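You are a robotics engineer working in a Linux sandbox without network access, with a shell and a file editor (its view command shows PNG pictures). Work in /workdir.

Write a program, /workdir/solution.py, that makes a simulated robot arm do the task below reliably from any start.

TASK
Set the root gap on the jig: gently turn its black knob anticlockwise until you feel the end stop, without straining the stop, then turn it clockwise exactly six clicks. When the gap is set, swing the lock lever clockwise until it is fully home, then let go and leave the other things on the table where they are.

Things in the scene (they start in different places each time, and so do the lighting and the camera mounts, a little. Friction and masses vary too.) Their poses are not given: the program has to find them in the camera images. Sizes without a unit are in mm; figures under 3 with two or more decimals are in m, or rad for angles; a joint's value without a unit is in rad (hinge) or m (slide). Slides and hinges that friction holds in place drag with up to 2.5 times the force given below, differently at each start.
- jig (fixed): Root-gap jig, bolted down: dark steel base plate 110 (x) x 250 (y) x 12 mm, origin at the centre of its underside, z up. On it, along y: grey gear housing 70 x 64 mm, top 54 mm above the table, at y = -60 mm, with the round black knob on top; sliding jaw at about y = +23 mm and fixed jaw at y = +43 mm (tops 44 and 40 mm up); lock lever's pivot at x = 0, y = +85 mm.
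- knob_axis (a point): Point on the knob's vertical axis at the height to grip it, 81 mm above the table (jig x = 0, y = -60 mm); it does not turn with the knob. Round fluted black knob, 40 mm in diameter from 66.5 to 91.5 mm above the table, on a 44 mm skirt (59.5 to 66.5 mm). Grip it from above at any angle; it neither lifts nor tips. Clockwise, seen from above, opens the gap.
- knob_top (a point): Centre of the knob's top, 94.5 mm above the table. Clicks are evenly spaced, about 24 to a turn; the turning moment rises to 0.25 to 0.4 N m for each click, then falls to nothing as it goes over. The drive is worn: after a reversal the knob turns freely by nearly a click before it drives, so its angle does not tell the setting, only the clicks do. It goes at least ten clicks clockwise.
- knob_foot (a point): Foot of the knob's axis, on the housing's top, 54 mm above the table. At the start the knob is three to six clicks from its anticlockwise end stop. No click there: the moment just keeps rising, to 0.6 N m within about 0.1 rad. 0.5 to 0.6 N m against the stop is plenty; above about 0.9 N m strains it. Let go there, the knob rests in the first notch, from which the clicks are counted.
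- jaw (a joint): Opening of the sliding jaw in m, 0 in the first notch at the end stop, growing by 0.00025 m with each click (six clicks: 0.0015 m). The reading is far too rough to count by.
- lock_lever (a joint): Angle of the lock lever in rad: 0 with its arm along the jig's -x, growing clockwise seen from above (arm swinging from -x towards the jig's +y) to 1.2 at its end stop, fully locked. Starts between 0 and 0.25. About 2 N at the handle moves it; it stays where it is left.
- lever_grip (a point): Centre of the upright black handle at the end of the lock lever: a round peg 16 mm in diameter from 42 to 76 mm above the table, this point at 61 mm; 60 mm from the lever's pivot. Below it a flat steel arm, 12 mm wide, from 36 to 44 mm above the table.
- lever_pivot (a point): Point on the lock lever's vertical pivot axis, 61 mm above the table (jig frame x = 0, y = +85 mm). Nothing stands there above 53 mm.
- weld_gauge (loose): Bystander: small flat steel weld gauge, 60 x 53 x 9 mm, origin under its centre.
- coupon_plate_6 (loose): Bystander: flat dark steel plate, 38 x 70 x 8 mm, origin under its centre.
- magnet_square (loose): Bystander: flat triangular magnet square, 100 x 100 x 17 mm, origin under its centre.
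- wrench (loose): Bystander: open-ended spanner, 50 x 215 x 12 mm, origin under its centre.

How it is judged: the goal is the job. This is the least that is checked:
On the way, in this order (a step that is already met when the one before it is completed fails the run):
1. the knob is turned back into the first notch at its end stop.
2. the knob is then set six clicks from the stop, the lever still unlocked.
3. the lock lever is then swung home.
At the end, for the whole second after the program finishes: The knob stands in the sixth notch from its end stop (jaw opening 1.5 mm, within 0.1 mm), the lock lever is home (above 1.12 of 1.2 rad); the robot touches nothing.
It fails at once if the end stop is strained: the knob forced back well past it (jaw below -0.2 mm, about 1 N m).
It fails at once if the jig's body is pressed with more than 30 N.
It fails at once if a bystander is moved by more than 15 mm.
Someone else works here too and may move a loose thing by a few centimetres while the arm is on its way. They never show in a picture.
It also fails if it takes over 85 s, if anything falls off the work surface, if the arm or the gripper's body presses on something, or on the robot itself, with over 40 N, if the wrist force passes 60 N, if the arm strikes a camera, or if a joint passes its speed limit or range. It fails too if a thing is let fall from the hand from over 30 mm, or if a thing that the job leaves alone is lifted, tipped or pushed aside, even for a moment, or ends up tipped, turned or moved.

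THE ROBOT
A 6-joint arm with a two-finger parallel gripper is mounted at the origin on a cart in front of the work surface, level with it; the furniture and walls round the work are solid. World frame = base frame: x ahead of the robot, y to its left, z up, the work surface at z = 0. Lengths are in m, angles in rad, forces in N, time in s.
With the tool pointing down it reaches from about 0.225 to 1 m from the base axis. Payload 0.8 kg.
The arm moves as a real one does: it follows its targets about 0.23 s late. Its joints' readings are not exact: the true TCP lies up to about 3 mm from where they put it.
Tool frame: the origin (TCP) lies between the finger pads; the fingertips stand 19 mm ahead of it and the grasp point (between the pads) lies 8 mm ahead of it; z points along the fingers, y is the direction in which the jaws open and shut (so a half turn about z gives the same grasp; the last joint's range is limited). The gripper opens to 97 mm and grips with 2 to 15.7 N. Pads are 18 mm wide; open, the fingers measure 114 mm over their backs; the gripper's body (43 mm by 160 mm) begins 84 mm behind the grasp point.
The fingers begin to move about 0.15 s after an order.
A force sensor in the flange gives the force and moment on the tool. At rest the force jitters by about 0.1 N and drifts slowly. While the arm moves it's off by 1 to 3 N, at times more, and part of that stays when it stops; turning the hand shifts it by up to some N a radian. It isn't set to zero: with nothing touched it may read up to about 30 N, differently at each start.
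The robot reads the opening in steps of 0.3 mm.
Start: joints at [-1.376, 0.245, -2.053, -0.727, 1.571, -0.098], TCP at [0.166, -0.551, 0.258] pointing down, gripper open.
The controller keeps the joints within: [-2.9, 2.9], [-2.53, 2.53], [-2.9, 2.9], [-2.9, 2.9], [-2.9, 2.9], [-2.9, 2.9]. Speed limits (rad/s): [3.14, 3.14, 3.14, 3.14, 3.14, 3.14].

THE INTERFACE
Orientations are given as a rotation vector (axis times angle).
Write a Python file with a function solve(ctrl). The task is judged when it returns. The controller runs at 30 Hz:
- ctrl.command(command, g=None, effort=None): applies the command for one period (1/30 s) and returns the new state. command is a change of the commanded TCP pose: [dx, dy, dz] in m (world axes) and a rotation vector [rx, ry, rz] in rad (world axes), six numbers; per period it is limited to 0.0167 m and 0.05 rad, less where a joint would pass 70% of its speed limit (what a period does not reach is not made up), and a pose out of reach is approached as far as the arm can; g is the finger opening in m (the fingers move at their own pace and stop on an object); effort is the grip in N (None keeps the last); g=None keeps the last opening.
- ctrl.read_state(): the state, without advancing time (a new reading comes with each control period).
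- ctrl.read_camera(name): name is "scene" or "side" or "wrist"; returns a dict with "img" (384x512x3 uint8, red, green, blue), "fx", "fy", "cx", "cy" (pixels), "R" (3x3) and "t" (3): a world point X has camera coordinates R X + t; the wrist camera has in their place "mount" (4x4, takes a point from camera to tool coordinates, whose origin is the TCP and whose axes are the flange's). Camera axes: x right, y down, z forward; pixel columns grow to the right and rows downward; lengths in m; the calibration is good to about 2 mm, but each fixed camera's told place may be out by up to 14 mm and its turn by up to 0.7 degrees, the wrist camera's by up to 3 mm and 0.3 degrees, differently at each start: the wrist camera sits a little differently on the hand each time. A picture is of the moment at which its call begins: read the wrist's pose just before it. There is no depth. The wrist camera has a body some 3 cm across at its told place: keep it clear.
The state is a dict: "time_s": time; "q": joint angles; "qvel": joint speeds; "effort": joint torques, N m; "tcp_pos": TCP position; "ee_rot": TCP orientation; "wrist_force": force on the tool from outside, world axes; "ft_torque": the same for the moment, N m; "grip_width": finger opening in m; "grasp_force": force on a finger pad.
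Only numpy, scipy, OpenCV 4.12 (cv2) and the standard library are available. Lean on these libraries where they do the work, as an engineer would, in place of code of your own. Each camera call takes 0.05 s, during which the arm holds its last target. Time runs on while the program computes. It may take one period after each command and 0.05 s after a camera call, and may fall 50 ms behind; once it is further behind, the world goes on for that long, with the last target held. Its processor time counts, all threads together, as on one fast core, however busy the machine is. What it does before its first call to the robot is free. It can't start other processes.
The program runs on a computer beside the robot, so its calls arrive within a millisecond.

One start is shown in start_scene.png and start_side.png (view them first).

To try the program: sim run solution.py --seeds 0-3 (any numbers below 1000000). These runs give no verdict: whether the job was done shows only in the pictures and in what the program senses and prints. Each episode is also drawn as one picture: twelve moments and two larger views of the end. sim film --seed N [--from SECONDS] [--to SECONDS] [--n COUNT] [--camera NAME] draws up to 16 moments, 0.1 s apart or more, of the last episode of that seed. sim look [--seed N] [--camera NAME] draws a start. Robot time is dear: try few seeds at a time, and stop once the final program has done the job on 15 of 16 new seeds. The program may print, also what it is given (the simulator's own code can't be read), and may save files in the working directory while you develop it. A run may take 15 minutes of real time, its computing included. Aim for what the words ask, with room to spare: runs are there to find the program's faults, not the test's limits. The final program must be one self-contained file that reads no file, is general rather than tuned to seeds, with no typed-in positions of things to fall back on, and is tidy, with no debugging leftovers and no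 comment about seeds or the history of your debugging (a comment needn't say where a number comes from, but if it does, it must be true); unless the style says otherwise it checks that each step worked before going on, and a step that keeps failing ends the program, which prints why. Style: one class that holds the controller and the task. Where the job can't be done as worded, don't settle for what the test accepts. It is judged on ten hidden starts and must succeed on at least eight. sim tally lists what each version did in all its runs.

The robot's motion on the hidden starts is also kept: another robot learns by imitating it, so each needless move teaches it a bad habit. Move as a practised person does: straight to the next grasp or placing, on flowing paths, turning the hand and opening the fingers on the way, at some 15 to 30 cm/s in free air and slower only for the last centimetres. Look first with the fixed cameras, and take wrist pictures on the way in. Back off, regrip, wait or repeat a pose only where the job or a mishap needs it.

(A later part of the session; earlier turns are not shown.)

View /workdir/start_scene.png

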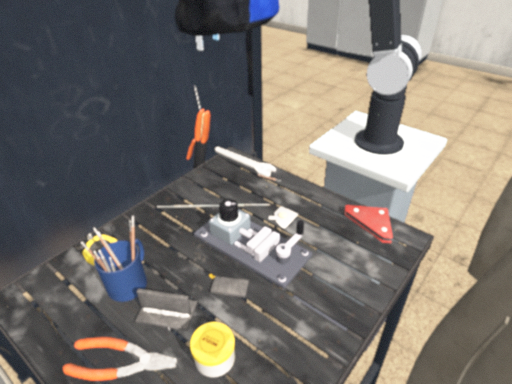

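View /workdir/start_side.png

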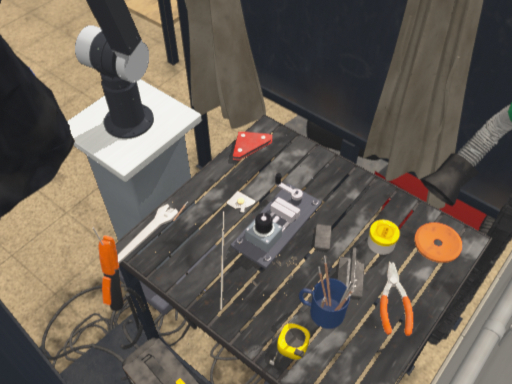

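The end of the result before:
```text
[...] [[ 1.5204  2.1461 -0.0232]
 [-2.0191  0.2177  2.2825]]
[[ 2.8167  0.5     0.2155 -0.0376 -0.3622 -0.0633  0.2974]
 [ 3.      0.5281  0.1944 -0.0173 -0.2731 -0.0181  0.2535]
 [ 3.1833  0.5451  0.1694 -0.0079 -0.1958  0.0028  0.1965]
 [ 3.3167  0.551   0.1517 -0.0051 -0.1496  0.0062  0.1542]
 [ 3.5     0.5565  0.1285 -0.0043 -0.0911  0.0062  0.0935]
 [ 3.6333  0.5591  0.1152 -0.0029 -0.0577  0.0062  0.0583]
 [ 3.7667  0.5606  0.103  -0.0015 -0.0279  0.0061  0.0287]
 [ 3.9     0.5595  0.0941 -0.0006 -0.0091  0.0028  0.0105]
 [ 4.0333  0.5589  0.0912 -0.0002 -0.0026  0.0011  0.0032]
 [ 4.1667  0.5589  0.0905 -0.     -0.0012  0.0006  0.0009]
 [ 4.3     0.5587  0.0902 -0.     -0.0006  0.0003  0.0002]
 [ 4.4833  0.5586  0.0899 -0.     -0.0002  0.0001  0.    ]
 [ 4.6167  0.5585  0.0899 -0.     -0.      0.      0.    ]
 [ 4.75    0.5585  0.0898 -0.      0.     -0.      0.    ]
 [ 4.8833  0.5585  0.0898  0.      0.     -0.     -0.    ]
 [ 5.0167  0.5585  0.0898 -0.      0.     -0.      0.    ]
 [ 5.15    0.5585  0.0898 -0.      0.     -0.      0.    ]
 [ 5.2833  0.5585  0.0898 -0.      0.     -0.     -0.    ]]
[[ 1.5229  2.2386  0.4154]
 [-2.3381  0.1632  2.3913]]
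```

```bash
cd /workdir; python3 - <<'E'
s=open('solution.py').read()
head=s[:s.index('class View:')]
head=head.replace('''class StepFailed(Exception):
    """A step's check did not pass."""


''','').replace('from itertools import product\n','from collections import namedtuple\nfrom itertools import product\n')
head=head.replace('FIRM_GRIP, LIGHT_GRIP = 15.7, 10.0','FIRM_GRIP, LIGHT_GRIP = 15.7, 7.0')
head=head.replace('''FREE_MOMENT, LOADED_MOMENT, STOP_MOMENT, MOST_MOMENT = 0.06, 0.10, 0.38, 0.80
''','''FREE_MOMENT, LOADED_MOMENT, STOP_MOMENT, MOST_MOMENT = 0.06, 0.10, 0.52, 0.80
# A click that sticks can need as much moment as the stop, so the two are told apart by stiffness.
CLICK_STIFFNESS, STOP_STIFFNESS = 9.0, 27.0  # N m per rad.

View = namedtuple("View", "grey projection eye")
''')
body='''def make_view(shot, rot, eye):
    return View(cv2.cvtColor(shot["img"], cv2.COLOR_RGB2GRAY),
                lens_matrix(shot) @ np.c_[rot, -rot @ eye], eye)


def plan_view(view, centre, height, half, pixel):
    """The picture laid onto a level plane: 2 * half + 1 pixels square, columns along x."""
    x0, y0 = centre - half * pixel
    plane = np.array([[pixel, 0, x0], [0, pixel, y0], [0, 0, height], [0, 0, 1]])
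    return cv2.warpPerspective(view.grey, view.projection @ plane, (2 * half + 1,) * 2,
                               flags=cv2.INTER_LINEAR | cv2.WARP_INVERSE_MAP,
                               borderValue=TABLE_SHADE)


def draw(shape, eye, centre, height, half, pixel):
    """How a shape standing at centre would look in that plan view; zero around it."""
    image = np.zeros((2 * half + 1,) * 2, np.uint8)
    foot = eye[:2] - centre
    for outline, bottom, top, side_shade, top_shade in shape:
        low, high = (foot + (outline - foot) * (eye[2] - height) / (eye[2] - z) for z in (bottom, top))
        for points, shade in ((np.vstack([low, high]), side_shade), (high, top_shade)):
            corners = np.round((points / pixel + half) * 16).astype(np.int32)
            cv2.fillConvexPoly(image, cv2.convexHull(corners), shade, cv2.LINE_8, 4)
    return image


def match(view, shape_at, angles, guess, reach, height, radius, pixel):
    """Best (correlation, place, angle) of shape_at(angle) within reach of the guess."""
    half, slack = round(radius / pixel), round(reach / pixel)
    plan = plan_view(view, guess, height, half + slack, pixel)
    found = []
    for angle in angles:
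        fine = draw(shape_at(angle), view.eye, guess, height, 3 * half + 1, pixel / 3)
        template = cv2.resize(fine, None, fx=1 / 3, fy=1 / 3, interpolation=cv2.INTER_AREA)
        mask = cv2.erode(fine, np.ones((3, 3)))[1::3, 1::3]
        scores = cv2.matchTemplate(plan, template, cv2.TM_CCOEFF_NORMED, mask=mask)
        scores[~(np.abs(scores) <= 1)] = 0
        _, score, _, spot = cv2.minMaxLoc(scores)
        found.append((score, guess + (np.array(spot) - slack) * pixel, angle))
    return max(found, key=lambda fit: fit[0])


def match_knob(view, guess, reach):
    _, place, _ = match(view, knob_shape, [0], guess, reach, KNOB_TOP, 0.017, 0.001)
    return match(view, knob_shape, [0], place, 0.002, KNOB_TOP, 0.015, 0.00025)


def match_lever(view, pivot, reach, angle, spread):
    angles = angle + np.arange(-spread, spread + 0.01, 0.06)
    _, pivot, angle = match(view, lever_shape, angles, pivot, reach, LEVER_TOP, 0.074, 0.002)
    angles = angle + np.linspace(-0.04, 0.04, 5)
    return match(view, lever_shape, angles, pivot, 0.002, LEVER_TOP, 0.074, 0.001)


class RootGapTask:
    """The controller and the job. A step whose check fails raises RuntimeError."""

    def __init__(self, ctrl):
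        self.ctrl = ctrl
        self.state = ctrl.read_state()
        self.yaw = bearing(self.hand[:, 0])
        self.target = np.r_[self.state["tcp_pos"], self.yaw]
        self.mount_errors = []
        self.knob = self.pivot = self.lever_heading = None
        self.knob_seen = self.lever_seen = False
        self.sure_clicks = FEWEST_TO_STOP  # Known to lie between the knob and its stop.
        self.moment_zero = 0.0             # The reading with no load; it drifts as the hand turns.
        self.begin_turn(ANTICLOCKWISE)

    def run(self):
        try:
            self.attempt(self.find_jig)
            self.attempt(self.grip_knob, self.back_away)
            self.attempt(self.set_gap)
            self.attempt(self.lock_lever, self.back_away)
            print("Gap set six clicks from the stop; lever locked.")
        except RuntimeError as failure:
            print(f"Gave up: {failure}")
            self.back_away()

    def attempt(self, step, recover=None):
        """Do a step, and once more if it fails."""
        try:
            step()
        except RuntimeError as failure:
            print(f"Trying again: {failure}")
            if recover:
                recover()
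            step()

'''
mov=s[s.index('    # Moving'):s.index('    # Looking')].replace('StepFailed','RuntimeError')
rest='''    # Looking

    def fixed_view(self, name):
        shot = self.ctrl.read_camera(name)
        return make_view(shot, shot["R"], -shot["R"].T @ shot["t"])

    def wrist_view(self, calibrate=False):
        self.state = self.ctrl.read_state()
        shot = self.ctrl.read_camera("wrist")
        if calibrate and (error := mount_error(shot, self.state["grip_width"])) is not None:
            self.mount_errors.append(error)
        place = shot["mount"][:3, 3] + (np.median(self.mount_errors, 0) if self.mount_errors else 0)
        return make_view(shot, (self.hand @ shot["mount"][:3, :3]).T,
                         self.state["tcp_pos"] + self.hand @ place)

    def find_jig(self):
        """Search the space in front of the robot in one fixed camera and confirm in both."""
        views = [self.fixed_view(name) for name in ("side", "scene")]
        for view in views:
            _, place, yaw = match(view, jig_shape, np.arange(-np.pi, np.pi, np.pi / 16),
                                  np.array([0.6, 0.0]), 0.35, 0.045, 0.15, 0.007)
            scores, places, yaws = zip(*(match(each, jig_shape, yaw + np.linspace(-0.15, 0.15, 7),
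                                               place, 0.045, 0.045, 0.15, 0.003) for each in views))
            if np.mean(scores) > 0.65:
                place, yaw = np.mean(places, 0), np.mean(yaws)
                self.knob, self.pivot = place + turn(yaw) @ KNOB, place + turn(yaw) @ PIVOT
                self.lever_heading = yaw + np.pi - 0.125
                return
        raise RuntimeError("the fixed cameras do not show the jig")

    def look_at_knob(self, view):
        score, place, _ = match_knob(view, self.knob, 0.006 if self.knob_seen else 0.035)
        if score > 0.65:
            if not self.lever_seen:
                self.pivot = self.pivot + place - self.knob
            self.knob, self.knob_seen = place, True

    def look_at_lever(self, view):
        """Once the lever has been seen, only a clear picture of it may correct its place."""
        reach, spread, least = (0.006, 0.12, 0.8) if self.lever_seen else (0.016, 0.3, 0.6)
        score, pivot, angle = match_lever(view, self.pivot, reach, self.lever_heading, spread)
        if score > least:
            self.pivot, self.lever_heading, self.lever_seen = pivot, angle, True

    # The knob

    def grip_knob(self):
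        yaw = bearing(self.knob)

        def goal():
            return np.r_[self.knob, KNOB_GRIP_Z + GRASP_AHEAD, yaw]

        def first_look():
            view = self.wrist_view(calibrate=True)
            self.look_at_knob(view)
            self.look_at_lever(view)

        def last_look():
            self.look_at_knob(self.wrist_view(calibrate=True))
            if not self.knob_seen:
                raise RuntimeError("the wrist camera does not show the knob")

        # On a slanting descent the elbow does not reverse, so its friction leaves no error.
        slant = np.r_[-0.4 * heading(yaw), 1.0, 0.0]
        points = [goal() + 0.05 * slant, goal()]
        if np.linalg.norm(self.target[:2] - self.knob) > 0.1:
            # Draw the hand in as it swings round, clear of what hangs and stands beside the table.
            drawn_in = np.r_[0.27 * heading(bearing(self.target)), self.target[2:]]
            inside = np.r_[0.33 * heading(yaw - 0.2), self.target[2], yaw]
            points = [drawn_in, inside, goal() + 0.16 * slant, goal() + 0.10 * slant, goal()]
        self.glide(points, KNOB_DIAMETER + 0.024, goal, [(0.11, first_look), (0.04, last_look)])
        self.settle()
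        self.moment_zero = self.state["ft_torque"][2]
        self.close_on("knob", KNOB_DIAMETER, FIRM_GRIP)

    def set_gap(self):
        self.turn_to_stop()
        self.turn_clicks()

    def begin_turn(self, sense):
        """Start a turn of the knob. Travels are angles from here, positive in this sense."""
        self.sense, self.turn_start = sense, self.target[3]
        self.commanded = self.travel = self.last_free = self.moment = 0.0
        self.contacts = 0               # Clicks met so far, or the stop.
        self.onset = -np.inf            # Travel at which the latest of them began to resist.
        self.furthest_loaded = -np.inf
        self.eased_at = []              # Travels at which it held fast and the hand eased off.

    @property
    def depth(self):
        return self.travel - self.onset

    @property
    def free_run(self):
        return self.travel - self.furthest_loaded

    @property
    def stiffness_excess(self):
        """How much more moment there is than a click could give at this depth."""
        return self.moment - CLICK_STIFFNESS * max(self.depth, 0.0)

    @property
    def held_fast(self):
        """It resists too hard, or for longer than a click lasts, the pads slipping."""
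        pushed = self.travel - max([self.onset, *self.eased_at])
        return self.moment > MOST_MOMENT or (self.moment > LOADED_MOMENT and pushed > PITCH)

    def twist(self, commanded):
        """Turn the knob towards this travel for one period and feel it."""
        self.commanded = commanded
        self.step(np.r_[self.target[:3], self.turn_start + self.sense * commanded])
        travel = self.sense * (self.yaw - self.turn_start)
        load = self.state["ft_torque"][2] - self.moment_zero
        drift = 0.25 * abs(travel - self.travel)
        self.travel, self.moment = travel, -self.sense * load
        if abs(load) < FREE_MOMENT:
            self.moment_zero += np.clip(load, -drift, drift)
            self.last_free = travel
        elif self.moment > LOADED_MOMENT:
            # The moment can dip and return within one click, so a new one must follow a gap.
            if self.free_run > 0.05 and self.depth > 0.75 * PITCH:
                self.contacts, self.onset, self.eased_at = self.contacts + 1, self.last_free, []
            self.furthest_loaded = max(self.furthest_loaded, travel)
        if travel - max(self.furthest_loaded, 0.0) > 1.25 * PITCH:
            raise RuntimeError("the knob turns without clicking")
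        if -self.sense * self.state["q"][5] > 2.7:
            raise RuntimeError("the wrist is at the end of its range")

    def ease_off(self):
        """Unload a click that sticks, so that it can be taken afresh."""
        self.eased_at.append(self.travel)
        for travel in np.linspace(self.travel - 0.03, self.travel - 0.14, 10):
            self.twist(travel)

    def turn_to_stop(self):
        """Turn anticlockwise, creeping up to each place where the end stop may be."""
        self.begin_turn(ANTICLOCKWISE)
        sure, self.sure_clicks = self.sure_clicks, 0
        while self.contacts <= MOST_TO_STOP + 2:
            due = max(self.onset + PITCH - 0.025, self.furthest_loaded + 0.10)
            nearing = self.contacts >= sure and self.commanded > due
            testing = self.contacts > sure and (self.depth < 0.02 or self.stiffness_excess > 0.08)
            self.twist(self.commanded + (CREEP_RATE if nearing or testing else TURN_RATE) * DT)
            if self.moment > 0.3 and self.stiffness_excess > 0.19:
                lean = self.travel + (STOP_MOMENT - self.moment) / STOP_STIFFNESS
                for _ in range(7):
                    self.twist(lean)
                if self.moment > 0.38 and self.stiffness_excess > 0.19:
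                    return
            elif self.held_fast:
                if len(self.eased_at) == 2:
                    return  # No click after three tries: this is the stop too.
                self.ease_off()
        raise RuntimeError("no end stop was felt")

    def turn_clicks(self):
        """Turn clockwise over the clicks and stop in the slack after the last."""
        self.begin_turn(CLOCKWISE)
        while self.contacts < CLICKS or self.free_run < 0.05 or self.depth < 0.16:
            travel = self.commanded + TURN_RATE * DT
            if self.contacts == CLICKS:
                travel = min(travel, max(self.onset + 0.19, self.furthest_loaded + 0.08))
            self.twist(travel)
            if self.contacts > CLICKS:
                raise RuntimeError("the knob went on into a seventh click")
            if self.held_fast:
                if len(self.eased_at) == 3:
                    raise RuntimeError(f"click {self.contacts} will not go over")
                self.ease_off()

    # The lever

    @property
    def lever_angle(self):
        """The lever's angle on the jig, whose y axis runs from the knob to the pivot."""
        return wrap(bearing(self.pivot - self.knob) + np.pi / 2 - self.lever_heading)

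    def lock_lever(self):
        self.grip_peg()
        self.swing_home()
        self.release()
        self.glide([self.target + 0.08 * UP])
        self.hold(0.2)
        midway = self.lever_heading + self.lever_angle - LEVER_TRAVEL / 2
        score, pivot, angle = match_lever(self.wrist_view(), self.pivot, 0.006, midway, 0.72)
        if score < 0.55:
            raise RuntimeError("the wrist camera does not show the lever")
        self.pivot, self.lever_heading = pivot, angle
        if self.lever_angle < LEVER_LOCKED:
            raise RuntimeError(f"the lever stands at {self.lever_angle:.2f} rad, short of home")

    def grip_peg(self):
        # The jaws shut across the arm, the way round that keeps the wrist mid-range in the swing.
        middle = bearing(self.pivot) + LEVER_TRAVEL / 2 - self.lever_angle
        yaw = middle + wrap(self.lever_heading - middle, np.pi)

        def goal():
            peg = self.pivot + LEVER_LENGTH * heading(self.lever_heading)
            return np.r_[peg, PEG_GRIP_Z + GRASP_AHEAD, yaw]

        def narrow_fingers():
            self.opening = PEG_DIAMETER + 0.024

        def last_look():
            self.look_at_lever(self.wrist_view())
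            if not self.lever_seen:
                raise RuntimeError("the wrist camera does not show the lever")

        points = [goal() + 0.05 * UP, goal()]
        if self.state["grasp_force"] > 1:
            self.release()
            points = [self.target + 0.045 * UP, self.target + 0.08 * UP, goal() + 0.10 * UP, *points]
        self.glide(points, goal, [(0.10, narrow_fingers), (0.06, last_look)])
        self.settle()
        self.close_on("lever's handle", PEG_DIAMETER, LIGHT_GRIP)

    def swing_home(self):
        """Carry the handle round its arc, the hand turning with it, until its stop is felt."""
        start, first_heading = self.target, self.lever_heading
        centre = start[:2] - LEVER_LENGTH * heading(first_heading)
        to_home = LEVER_TRAVEL - self.lever_angle
        commanded, rate, forces = 0.0, 0.0, []

        def swing_to(angle):
            peg = centre + LEVER_LENGTH * heading(first_heading - angle)
            self.step(np.r_[peg, start[2], start[3] - angle])

        while commanded < to_home + 0.10:
            rate = min(rate + 5 * DT, 1.5, np.sqrt(4 * max(to_home - 0.05 - commanded, 0)) + 0.13)
            commanded += rate * DT
            swing_to(commanded)
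            swung = start[3] - self.yaw
            self.lever_heading = first_heading - swung
            forces.append(self.state["wrist_force"])
            if swung > to_home - 0.03 and len(forces) > 8:
                rise = np.mean(forces[-2:], 0) - np.median(forces[-20:-2], 0)
                if np.linalg.norm(rise) > 3.5:
                    swing_to(swung)
                    return


def solve(ctrl):
    RootGapTask(ctrl).run()
'''
s=head+body+mov+rest
def rep(a,b):
    global s
    assert a in s,a
    s=s.replace(a,b)
rep('def step(self, pose, opening=None, effort=None):','def step(self, pose):')
rep('change[3]], opening, effort)','change[3]], self.opening, self.effort)')
rep("        self.mount_errors = []\n","        self.opening = self.effort = None\n        self.mount_errors = []\n")
rep('def glide(self, points, opening=None, goal=None, looks=()):','def glide(self, points, goal=None, actions=()):')
rep('''looks holds (distance still to go, action) pairs, furthest first. The actions may
        change goal(),''','''actions holds (distance still to go, action) pairs, furthest first. An action may
        change goal(),''')
rep('looks, shift, done, speed = list(looks)','actions, shift, done, speed = list(actions)')
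rep('''if looks and along[-1] - done < looks[0][0]:
                looks.pop(0)''','''if actions and along[-1] - done < actions[0][0]:
                actions.pop(0)''')
rep('+ shift, opening)','+ shift)')
rep('''        for _ in range(45):
            self.step(self.target, 0.0, effort)''','''        self.opening, self.effort = 0.0, effort
        for _ in range(45):
            self.step(self.target)''')
rep('''        for _ in range(30):
            self.step(self.target, min(clear + 0.016, 0.097))''','''        self.opening = min(clear + 0.016, 0.097)
        for _ in range(30):
            self.step(self.target)''')
rep('        self.glide(points, KNOB_DIAMETER + 0.024, goal,','        self.opening = KNOB_DIAMETER + 0.024\n        self.glide(points, goal,')
open('solution.py','w').write(s)
E
cat > dbg.py <<'E'


def _trace(cls, name, f):
    o = getattr(cls, name)
    def w(self, *a, **k):
        r = o(self, *a, **k); f(self, r, *a); return r
    setattr(cls, name, w)
np.set_printoptions(precision=4, suppress=True)
_m = match; _sc = []
def match(*a):
    r = _m(*a)
    if a[-1] in (.003, .00025) or (a[-1] == .001 and a[1] is lever_shape): _sc.append('%s %.2f' % (a[1].__name__[0], r[0]))
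    return r
T = RootGapTask
_trace(T, 'grip_knob', lambda s, r: print('gripped %.1f' % s.state['time_s'], s.knob, len(s.mount_errors), 'lever %.2f' % s.lever_angle))
_trace(T, 'turn_to_stop', lambda s, r: print('stop %.1f' % s.state['time_s'], s.contacts - 1, 'clicks m %.2f depth %.3f' % (s.moment, s.depth)))
_trace(T, 'turn_clicks', lambda s, r: print('set %.1f' % s.state['time_s'], 'travel %.2f' % s.travel))
_trace(T, 'ease_off', lambda s, r: print('EASE %.1f' % s.state['time_s']))
_trace(T, 'swing_home', lambda s, r: print('home %.1f' % s.state['time_s'], '%.3f' % s.lever_angle))
_trace(T, 'lock_lever', lambda s, r: print('seen %.3f' % s.lever_angle, _sc))
E
cat solution.py dbg.py wrap.py > dev.py; sim run dev.py --seeds 0,2,4,5,6,7 | tee out.txt | grep -v -e drawn -e printed; sed -i 's/1800,210/1800,160/' pl2.py; python3 pl2.py $(grep ' log ' out.txt | awk '{print $2}')
```

View /workdir/d/p.png

```text
seed 0: ran (26.1 s, 0.1 s of it while the program computed)
  peaks (forces smoothed over 0.04 s; joint_speed as a share of its limit): {'wrist_N': 26.42, 'joint_speed': 0.49}
    gripped 4.4 [ 0.6047 -0.1479] 2 lever 0.20
    stop 12.6 6 clicks m 0.42 depth 0.018
    EASE 14.6
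    set 19.1 travel 1.90
    home 23.5 1.293
    seen 1.181 ['j 0.87', 'j 0.86', 'k 0.89', 'l 0.92', 'k 0.88', 'l 0.80', 'l 0.78']
    Gap set six clicks from the stop; lever locked.
    log 0bbcb81a
seed 2: stopped at 85.00 s: out of time (85.0 s, 0.1 s of it while the program computed)
  peaks (forces smoothed over 0.04 s; joint_speed as a share of its limit): {'wrist_N': 41.32, 'joint_speed': 0.26}
    gripped 4.2 [ 0.534  -0.1632] 2 lever 0.06
    EASE 11.1
    EASE 12.6
    EASE 14.2
    stop 15.4 5 clicks m 0.77 depth 0.811
    log b1390b66
seed 4: ran (23.09 s, 0.09 s of it while the program computed)
  peaks (forces smoothed over 0.04 s; joint_speed as a share of its limit): {'wrist_N': 14.02, 'joint_speed': 0.47}
    gripped 4.3 [ 0.5876 -0.1308] 2 lever 0.22
    stop 10.8 5 clicks m 0.48 depth 0.014
    set 16.0 travel 1.74
    home 20.5 1.259
    seen 1.211 ['j 0.84', 'j 0.82', 'k 0.89', 'l 0.91', 'k 0.90', 'l 0.78', 'l 0.83']
    Gap set six clicks from the stop; lever locked.
    log 1934186d
seed 5: ran (20.97 s, 0.1 s of it while the program computed)
  peaks (forces smoothed over 0.04 s; joint_speed as a share of its limit): {'wrist_N': 56.83, 'joint_speed': 0.26}
    gripped 4.4 [ 0.5865 -0.0891] 2 lever 0.10
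    Trying again: the knob turns without clicking
    EASE 10.4
    EASE 11.9
    stop 13.1 1 clicks m 0.35 depth 0.803
    EASE 14.6
    EASE 15.5
    EASE 17.0
    Gave up: click 1 will not go over
    log 838fda87
seed 6: ran (21.5 s, 0.1 s of it while the program computed)
  peaks (forces smoothed over 0.04 s; joint_speed as a share of its limit): {'wrist_N': 17.24, 'joint_speed': 0.48}
    gripped 4.4 [ 0.6028 -0.1373] 2 lever 0.27
    stop 8.4 3 clicks m 0.42 depth 0.019
    EASE 9.8
    set 14.5 travel 1.76
    home 18.9 1.301
    seen 1.180 ['j 0.88', 'j 0.82', 'k 0.87', 'l 0.93', 'k 0.89', 'l 0.81', 'l 0.93']
    Gap set six clicks from the stop; lever locked.
    log f335c200
seed 7: ran (22.27 s, 0.11 s of it while the program computed)
  peaks (forces smoothed over 0.04 s; joint_speed as a share of its limit): {'wrist_N': 14.94, 'joint_speed': 0.5}
    gripped 4.4 [ 0.5686 -0.0748] 2 lever 0.03
    stop 9.8 4 clicks m 0.45 depth 0.015
    set 15.0 travel 1.71
    home 19.7 1.263
    seen 1.193 ['j 0.81', 'j 0.80', 'k 0.88', 'l 0.90', 'k 0.88', 'l 0.66', 'l 0.86']
    Gap set six clicks from the stop; lever locked.
    log a0819b3c
6 run
```

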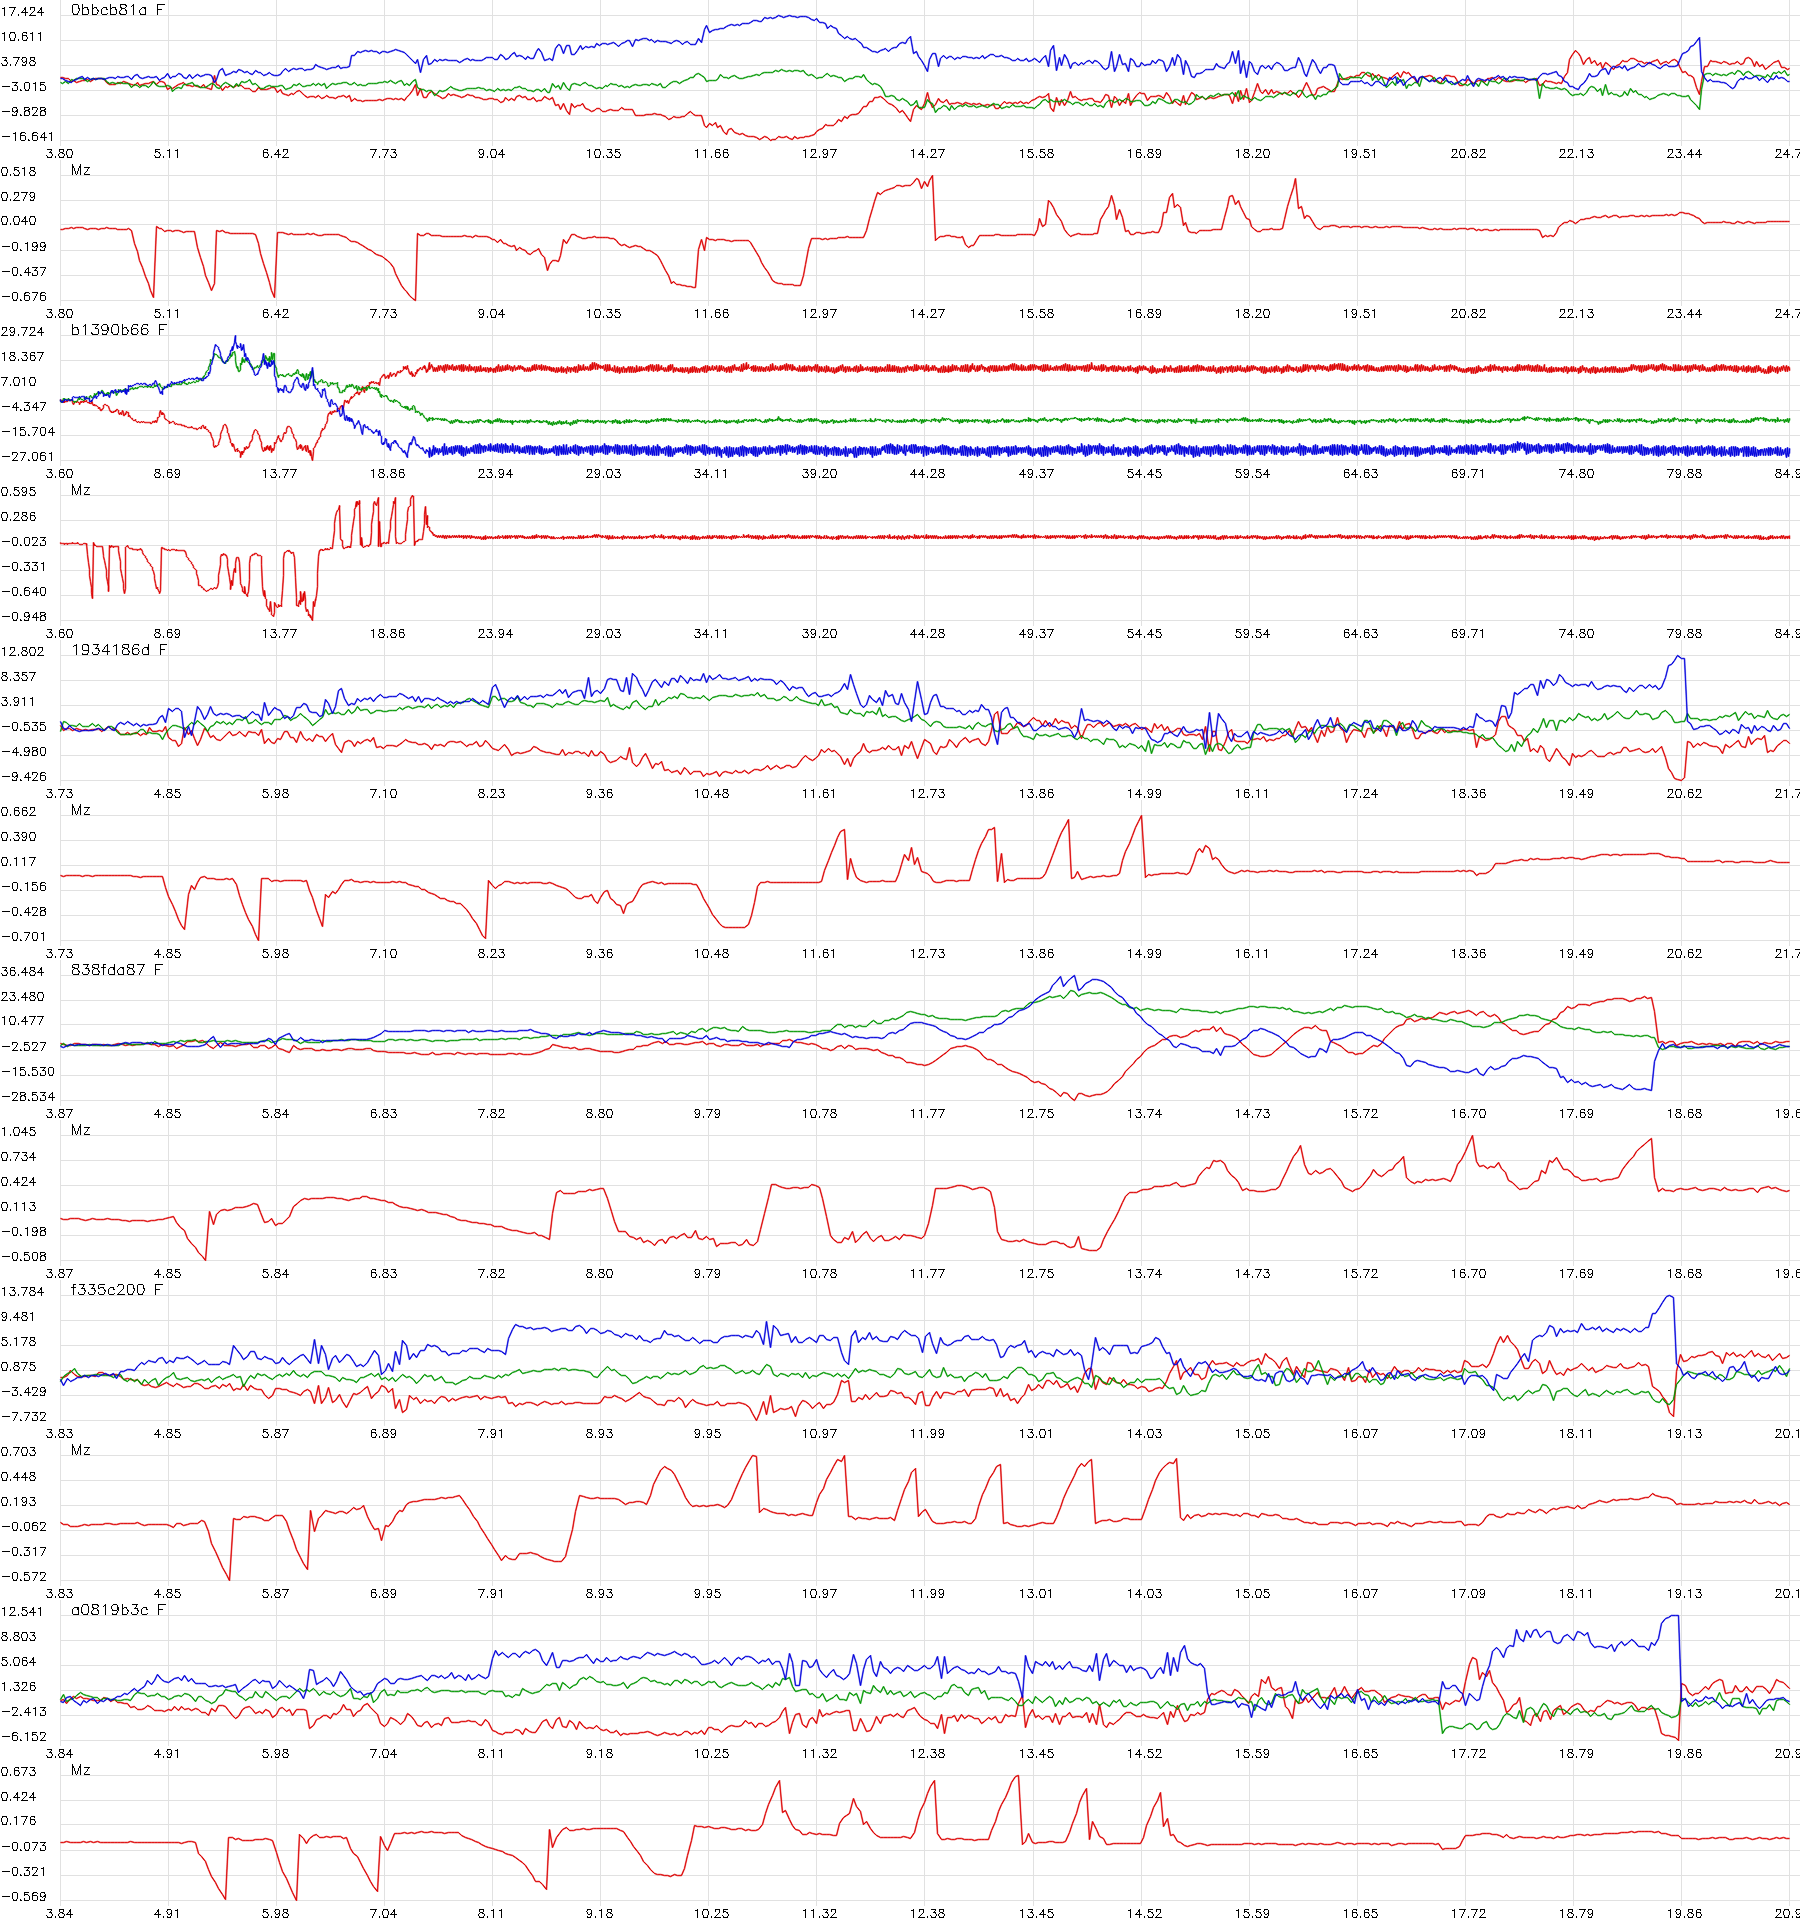

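```bash
cd /workdir; cat > c5.py <<'E'
from u import *
S=[]
for n in ['838fda87','f335c200','b1390b66','0bbcb81a']:
    log,pics=pickle.load(open(f'd/{n}.pkl','rb'))
    g=lambda k:np.array([l[k] for l in log]);t=g('time_s');i=np.argmax(g('grasp_force')>1);m=(t>t[i]-.4)&(t<min(21,t[i]+15));c=g('cmd')[:,:3]+pics[0][1]['tcp_pos']
    S+=[(n+' Mz eff6 diff',t[m],np.c_[g('ft_torque')[:,2]-g('ft_torque')[i,2],g('effort')[:,5]][m]),('pos-cmd',t[m],np.clip(g('tcp_pos')-c-[.0001,-.0004,.0008],-.005,.005)[m]*1e3)]
cv2.imwrite('d/p.png',plot(S,1800,220))
log,pics=pickle.load(open(f'd/0cce21f3.pkl','rb'));g=lambda k:np.array([l[k] for l in log]);t=g('time_s');m=(t>27.6)&(t<28.4);print(np.c_[t,g('grasp_force')][m].T)
E
python3 c5.py
```

View /workdir/d/p.png

```text
[[27.6667 27.7    27.7333 27.7667 27.8    27.8333 27.8667 27.9    27.9333 27.9667 28.     28.0333 28.0667 28.1    28.1333 28.1667 28.2    28.2333 28.2667 28.3
  28.3333 28.3667]
 [15.697  15.6979 15.6981 11.6963 11.6923 11.6939 15.6992 15.7014 15.6984 11.6976 11.6945 11.696  15.6973 15.6967 15.6979 11.6973 11.6972 11.696  15.6971 15.6974
  15.6961 11.6988]]
```

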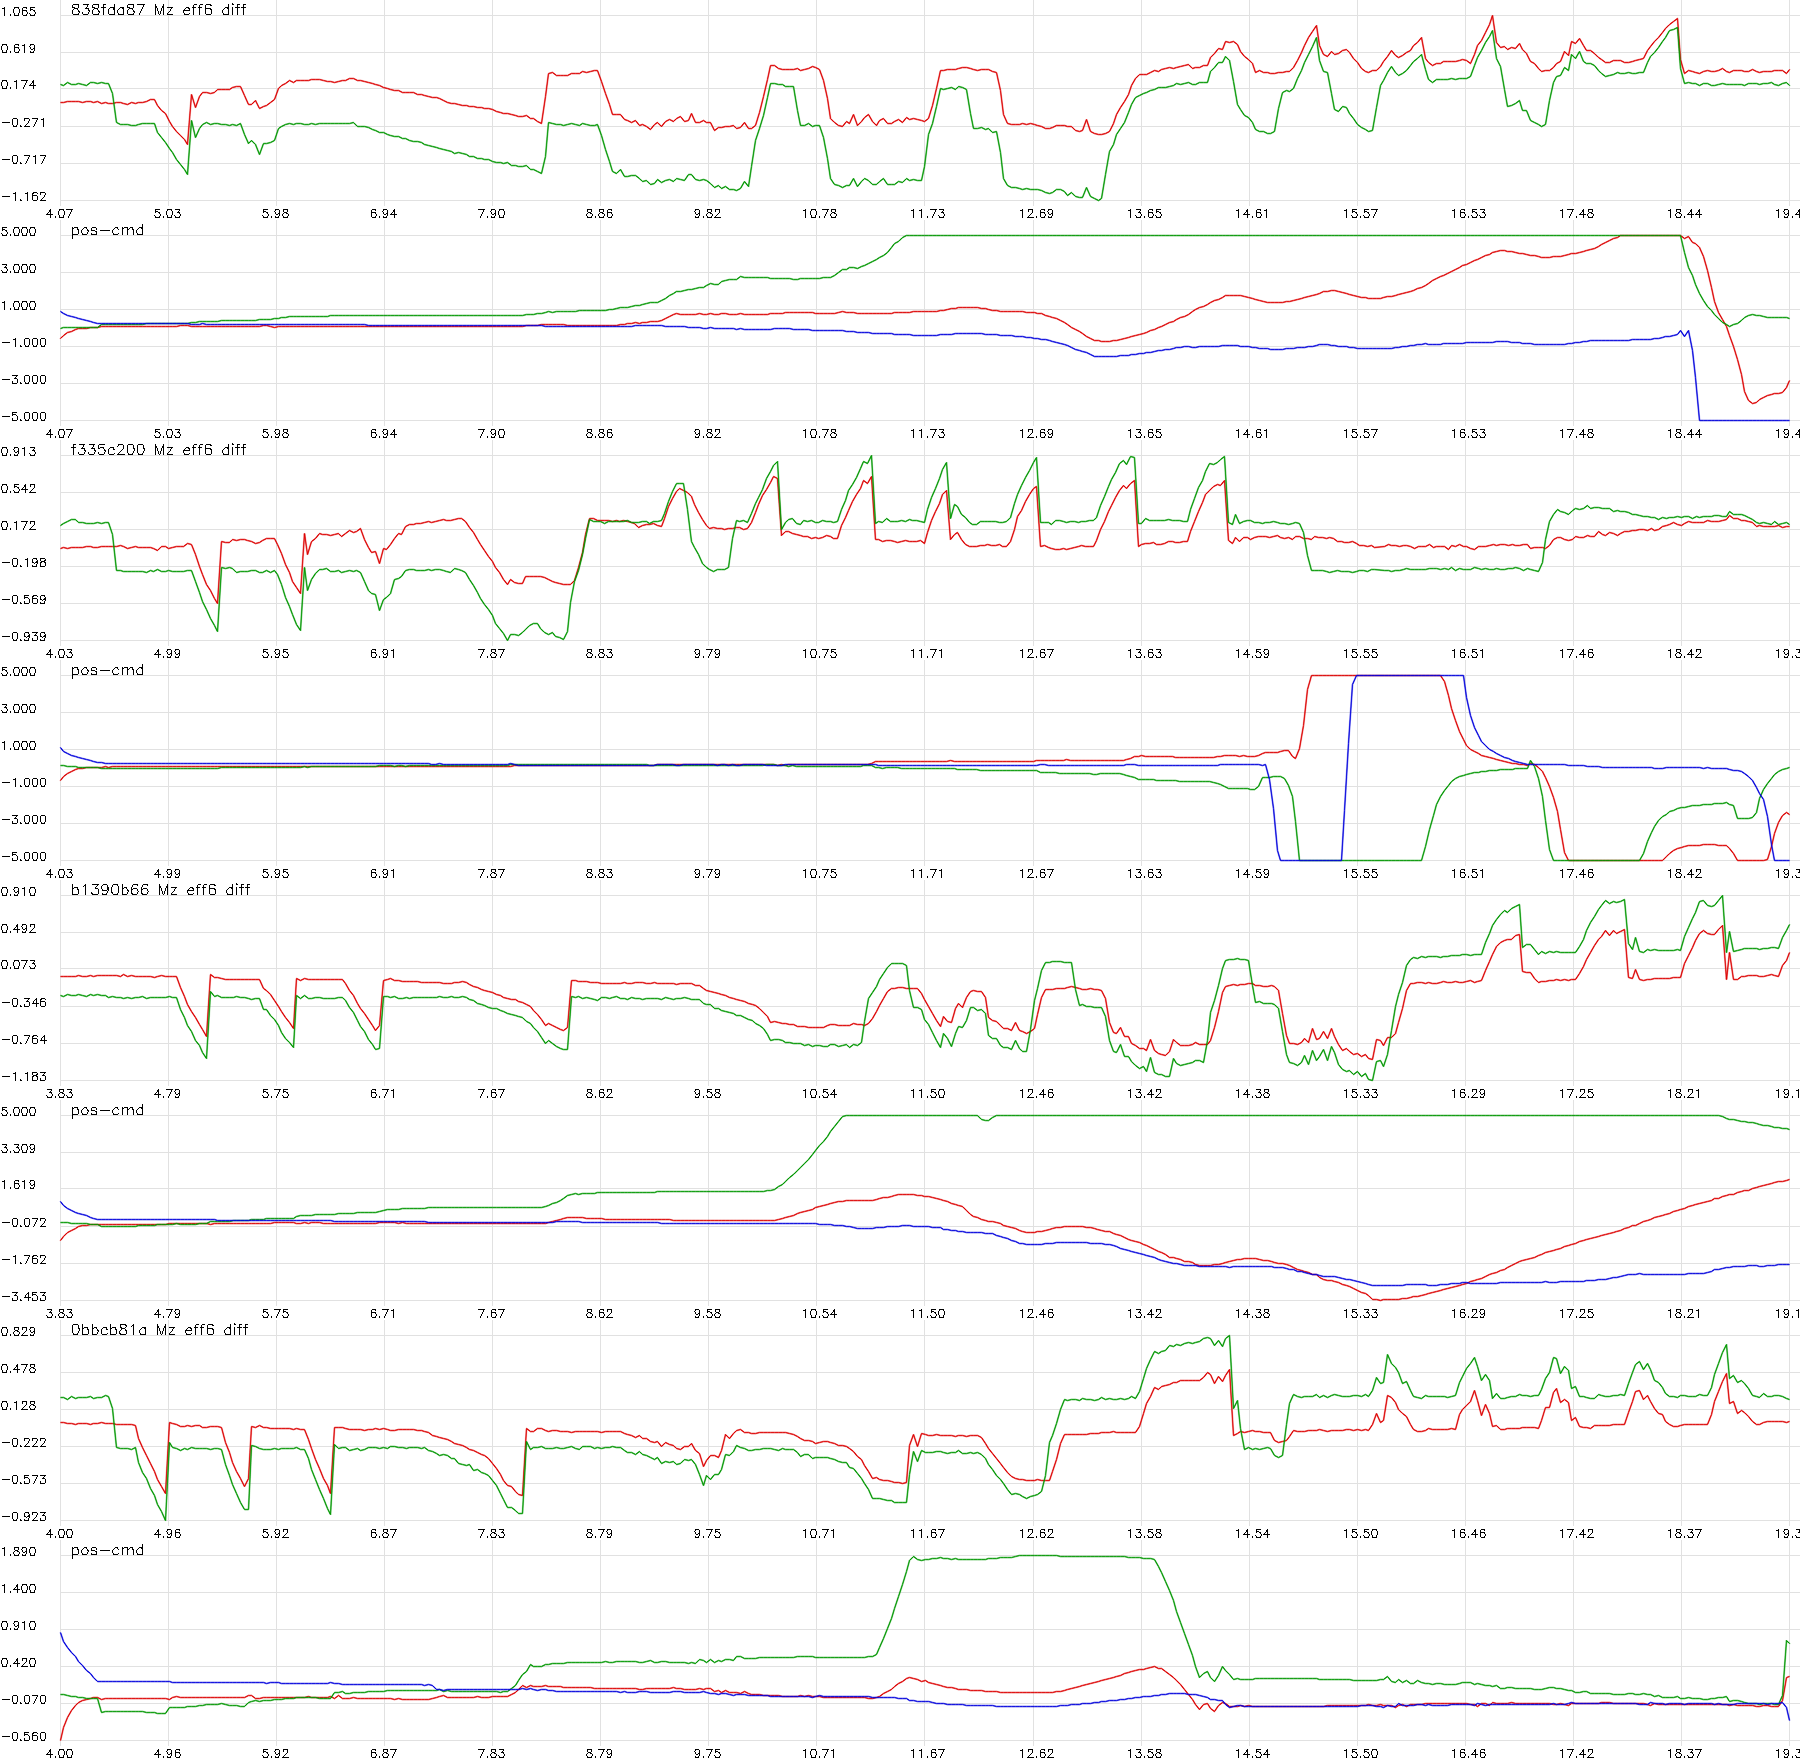

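```bash
cd /workdir; python3 - <<'E'
from u import *
import glob
for f in glob.glob('d/????????.pkl'):
    log,pics=pickle.load(open(f,'rb'));g=lambda k:np.array([l[k] for l in log]);v=g('qvel')[:,5];e=g('effort')[:,5]
    o=[]
    for lo,hi in[(-.45,-.15),(-.08,-.04),(.15,.45)]:
        m=(v>lo)&(v<hi)&(np.abs(e)<.3);o.append(np.median(e[m]) if m.sum()>3 else 0)
    print(f,np.array(o))
s=open('solution.py').read()
def rep(a,b):
    global s
    assert a in s,a
    s=s.replace(a,b)
rep('# The hand (m, N).','# The hand (m, N, N m).')
rep('FIRM_GRIP, LIGHT_GRIP = 15.7, 7.0','FIRM_GRIP, LIGHT_GRIP, SLACK_GRIP = 15.7, 7.0, 2.5\nLAST_JOINT_FRICTION = 0.24')
i=s.index('    def twist(');j=s.index('            self.last_free = travel')
s=s[:i]+'''    def read_moment(self):
        """The moment on the hand about the vertical.

        The sensor's zero drifts as the hand turns. The last joint's torque does not, and while
        that joint moves its friction is known, so it serves to keep the zero.
        """
        reading, speed = self.state["ft_torque"][2], self.state["qvel"][5]
        if abs(speed) > 0.03:
            by_joint = self.state["effort"][5] - np.sign(speed) * LAST_JOINT_FRICTION
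            self.moment_zero += 0.25 * (reading - by_joint - self.moment_zero)
        return reading - self.moment_zero

    def twist(self, commanded):
        """Turn the knob towards this travel for one period and feel it."""
        # Easing the grip briefly in the slack after a click lets the pads shed any side load,
        # which would otherwise build up and leave them too little friction for the next.
        self.effort = SLACK_GRIP if 3 <= self.free_periods < 9 else FIRM_GRIP
        self.commanded = commanded
        self.step(np.r_[self.target[:3], self.turn_start + self.sense * commanded])
        self.travel = travel = self.sense * (self.yaw - self.turn_start)
        self.moment = -self.sense * self.read_moment()
        self.free_periods = 0 if self.moment > LOADED_MOMENT else self.free_periods + 1
        if self.moment < FREE_MOMENT:
'''+s[j:]
rep("        self.contacts = 0 ","        self.deadline = self.state[\"time_s\"] + 17\n        self.free_periods = 0\n        self.contacts = 0 ")
rep('''        if -self.sense * self.state["q"]''','''        if self.state["time_s"] > self.deadline:
            raise RuntimeError("turning the knob makes no headway")
        if -self.sense * self.state["q"]''')
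rep('pushed > PITCH)','pushed > 0.2)')
rep('''        for travel in np.linspace(self.travel - 0.03, self.travel - 0.14, 10):
            self.twist(travel)''','''        back = self.travel - 0.12
        for _ in range(12):
            self.twist(max(self.commanded - 0.045, back))''')
rep('# The reading with no load; it drifts as the hand turns.','# The wrist sensor\'s reading with no load.')
rep('(0.04, last_look)','(0.02, last_look)')
open('solution.py','w').write(s)
E
cat solution.py dbg.py wrap.py > dev.py; sim run dev.py --seeds 0,2,5 | tee out.txt | grep -v -e drawn -e printed; python3 pl2.py $(grep ' log ' out.txt | awk '{print $2}')
```

View /workdir/d/p.png

```text
d/e3c59c18.pkl [-0.2431 -0.2384  0.2441]
d/0bbcb81a.pkl [-0.2452 -0.2408  0.2472]
d/90a817bb.pkl [-0.2424 -0.2355  0.2466]
d/ab81445c.pkl [-0.2461 -0.2326  0.25  ]
d/1934186d.pkl [-0.2475 -0.2369  0.2456]
d/838fda87.pkl [-0.2462 -0.2432  0.2279]
d/b1390b66.pkl [-0.2511 -0.2583  0.2207]
d/2c144b84.pkl [-0.249  -0.2324  0.246 ]
d/f335c200.pkl [-0.2439 -0.2331  0.2477]
d/0cce21f3.pkl [-0.244  -0.2297  0.2473]
d/a0819b3c.pkl [-0.2474 -0.2389  0.2488]
seed 0: ran (23.57 s, 0.1 s of it while the program computed)
  peaks (forces smoothed over 0.04 s; joint_speed as a share of its limit): {'wrist_N': 25.45, 'joint_speed': 0.49}
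    gripped 4.4 [ 0.6045 -0.1481] 2 lever 0.20
    stop 11.4 6 clicks m 0.60 depth 0.017
    set 16.6 travel 1.73
    home 21.0 1.220
    seen 1.201 ['j 0.87', 'j 0.86', 'k 0.89', 'l 0.92', 'k 0.86', 'l 0.79', 'l 0.76']
    Gap set six clicks from the stop; lever locked.
    log 0bbcb81a
seed 2: ran (25.73 s, 0.1 s of it while the program computed)
  peaks (forces smoothed over 0.04 s; joint_speed as a share of its limit): {'wrist_N': 36.26, 'joint_speed': 0.5}
    gripped 4.2 [ 0.5338 -0.1635] 2 lever 0.05
    EASE 10.5
    EASE 12.0
    stop 13.2 4 clicks m 0.69 depth 0.633
    set 18.6 travel 1.79
    home 23.1 1.242
    seen 1.204 ['j 0.78', 'j 0.79', 'k 0.88', 'l 0.87', 'k 0.78', 'l 0.89', 'l 0.85']
    Gap set six clicks from the stop; lever locked.
    log b1390b66
seed 5: ran (19.93 s, 0.1 s of it while the program computed)
  peaks (forces smoothed over 0.04 s; joint_speed as a share of its limit): {'wrist_N': 15.8, 'joint_speed': 0.49}
    gripped 4.4 [ 0.586  -0.0891] 2 lever 0.09
    stop 7.9 3 clicks m 0.48 depth 0.017
    set 13.0 travel 1.69
    home 17.4 1.223
    seen 1.207 ['j 0.84', 'j 0.77', 'k 0.85', 'l 0.90', 'k 0.85', 'l 0.74', 'l 0.93']
    Gap set six clicks from the stop; lever locked.
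    log 838fda87
3 run
```

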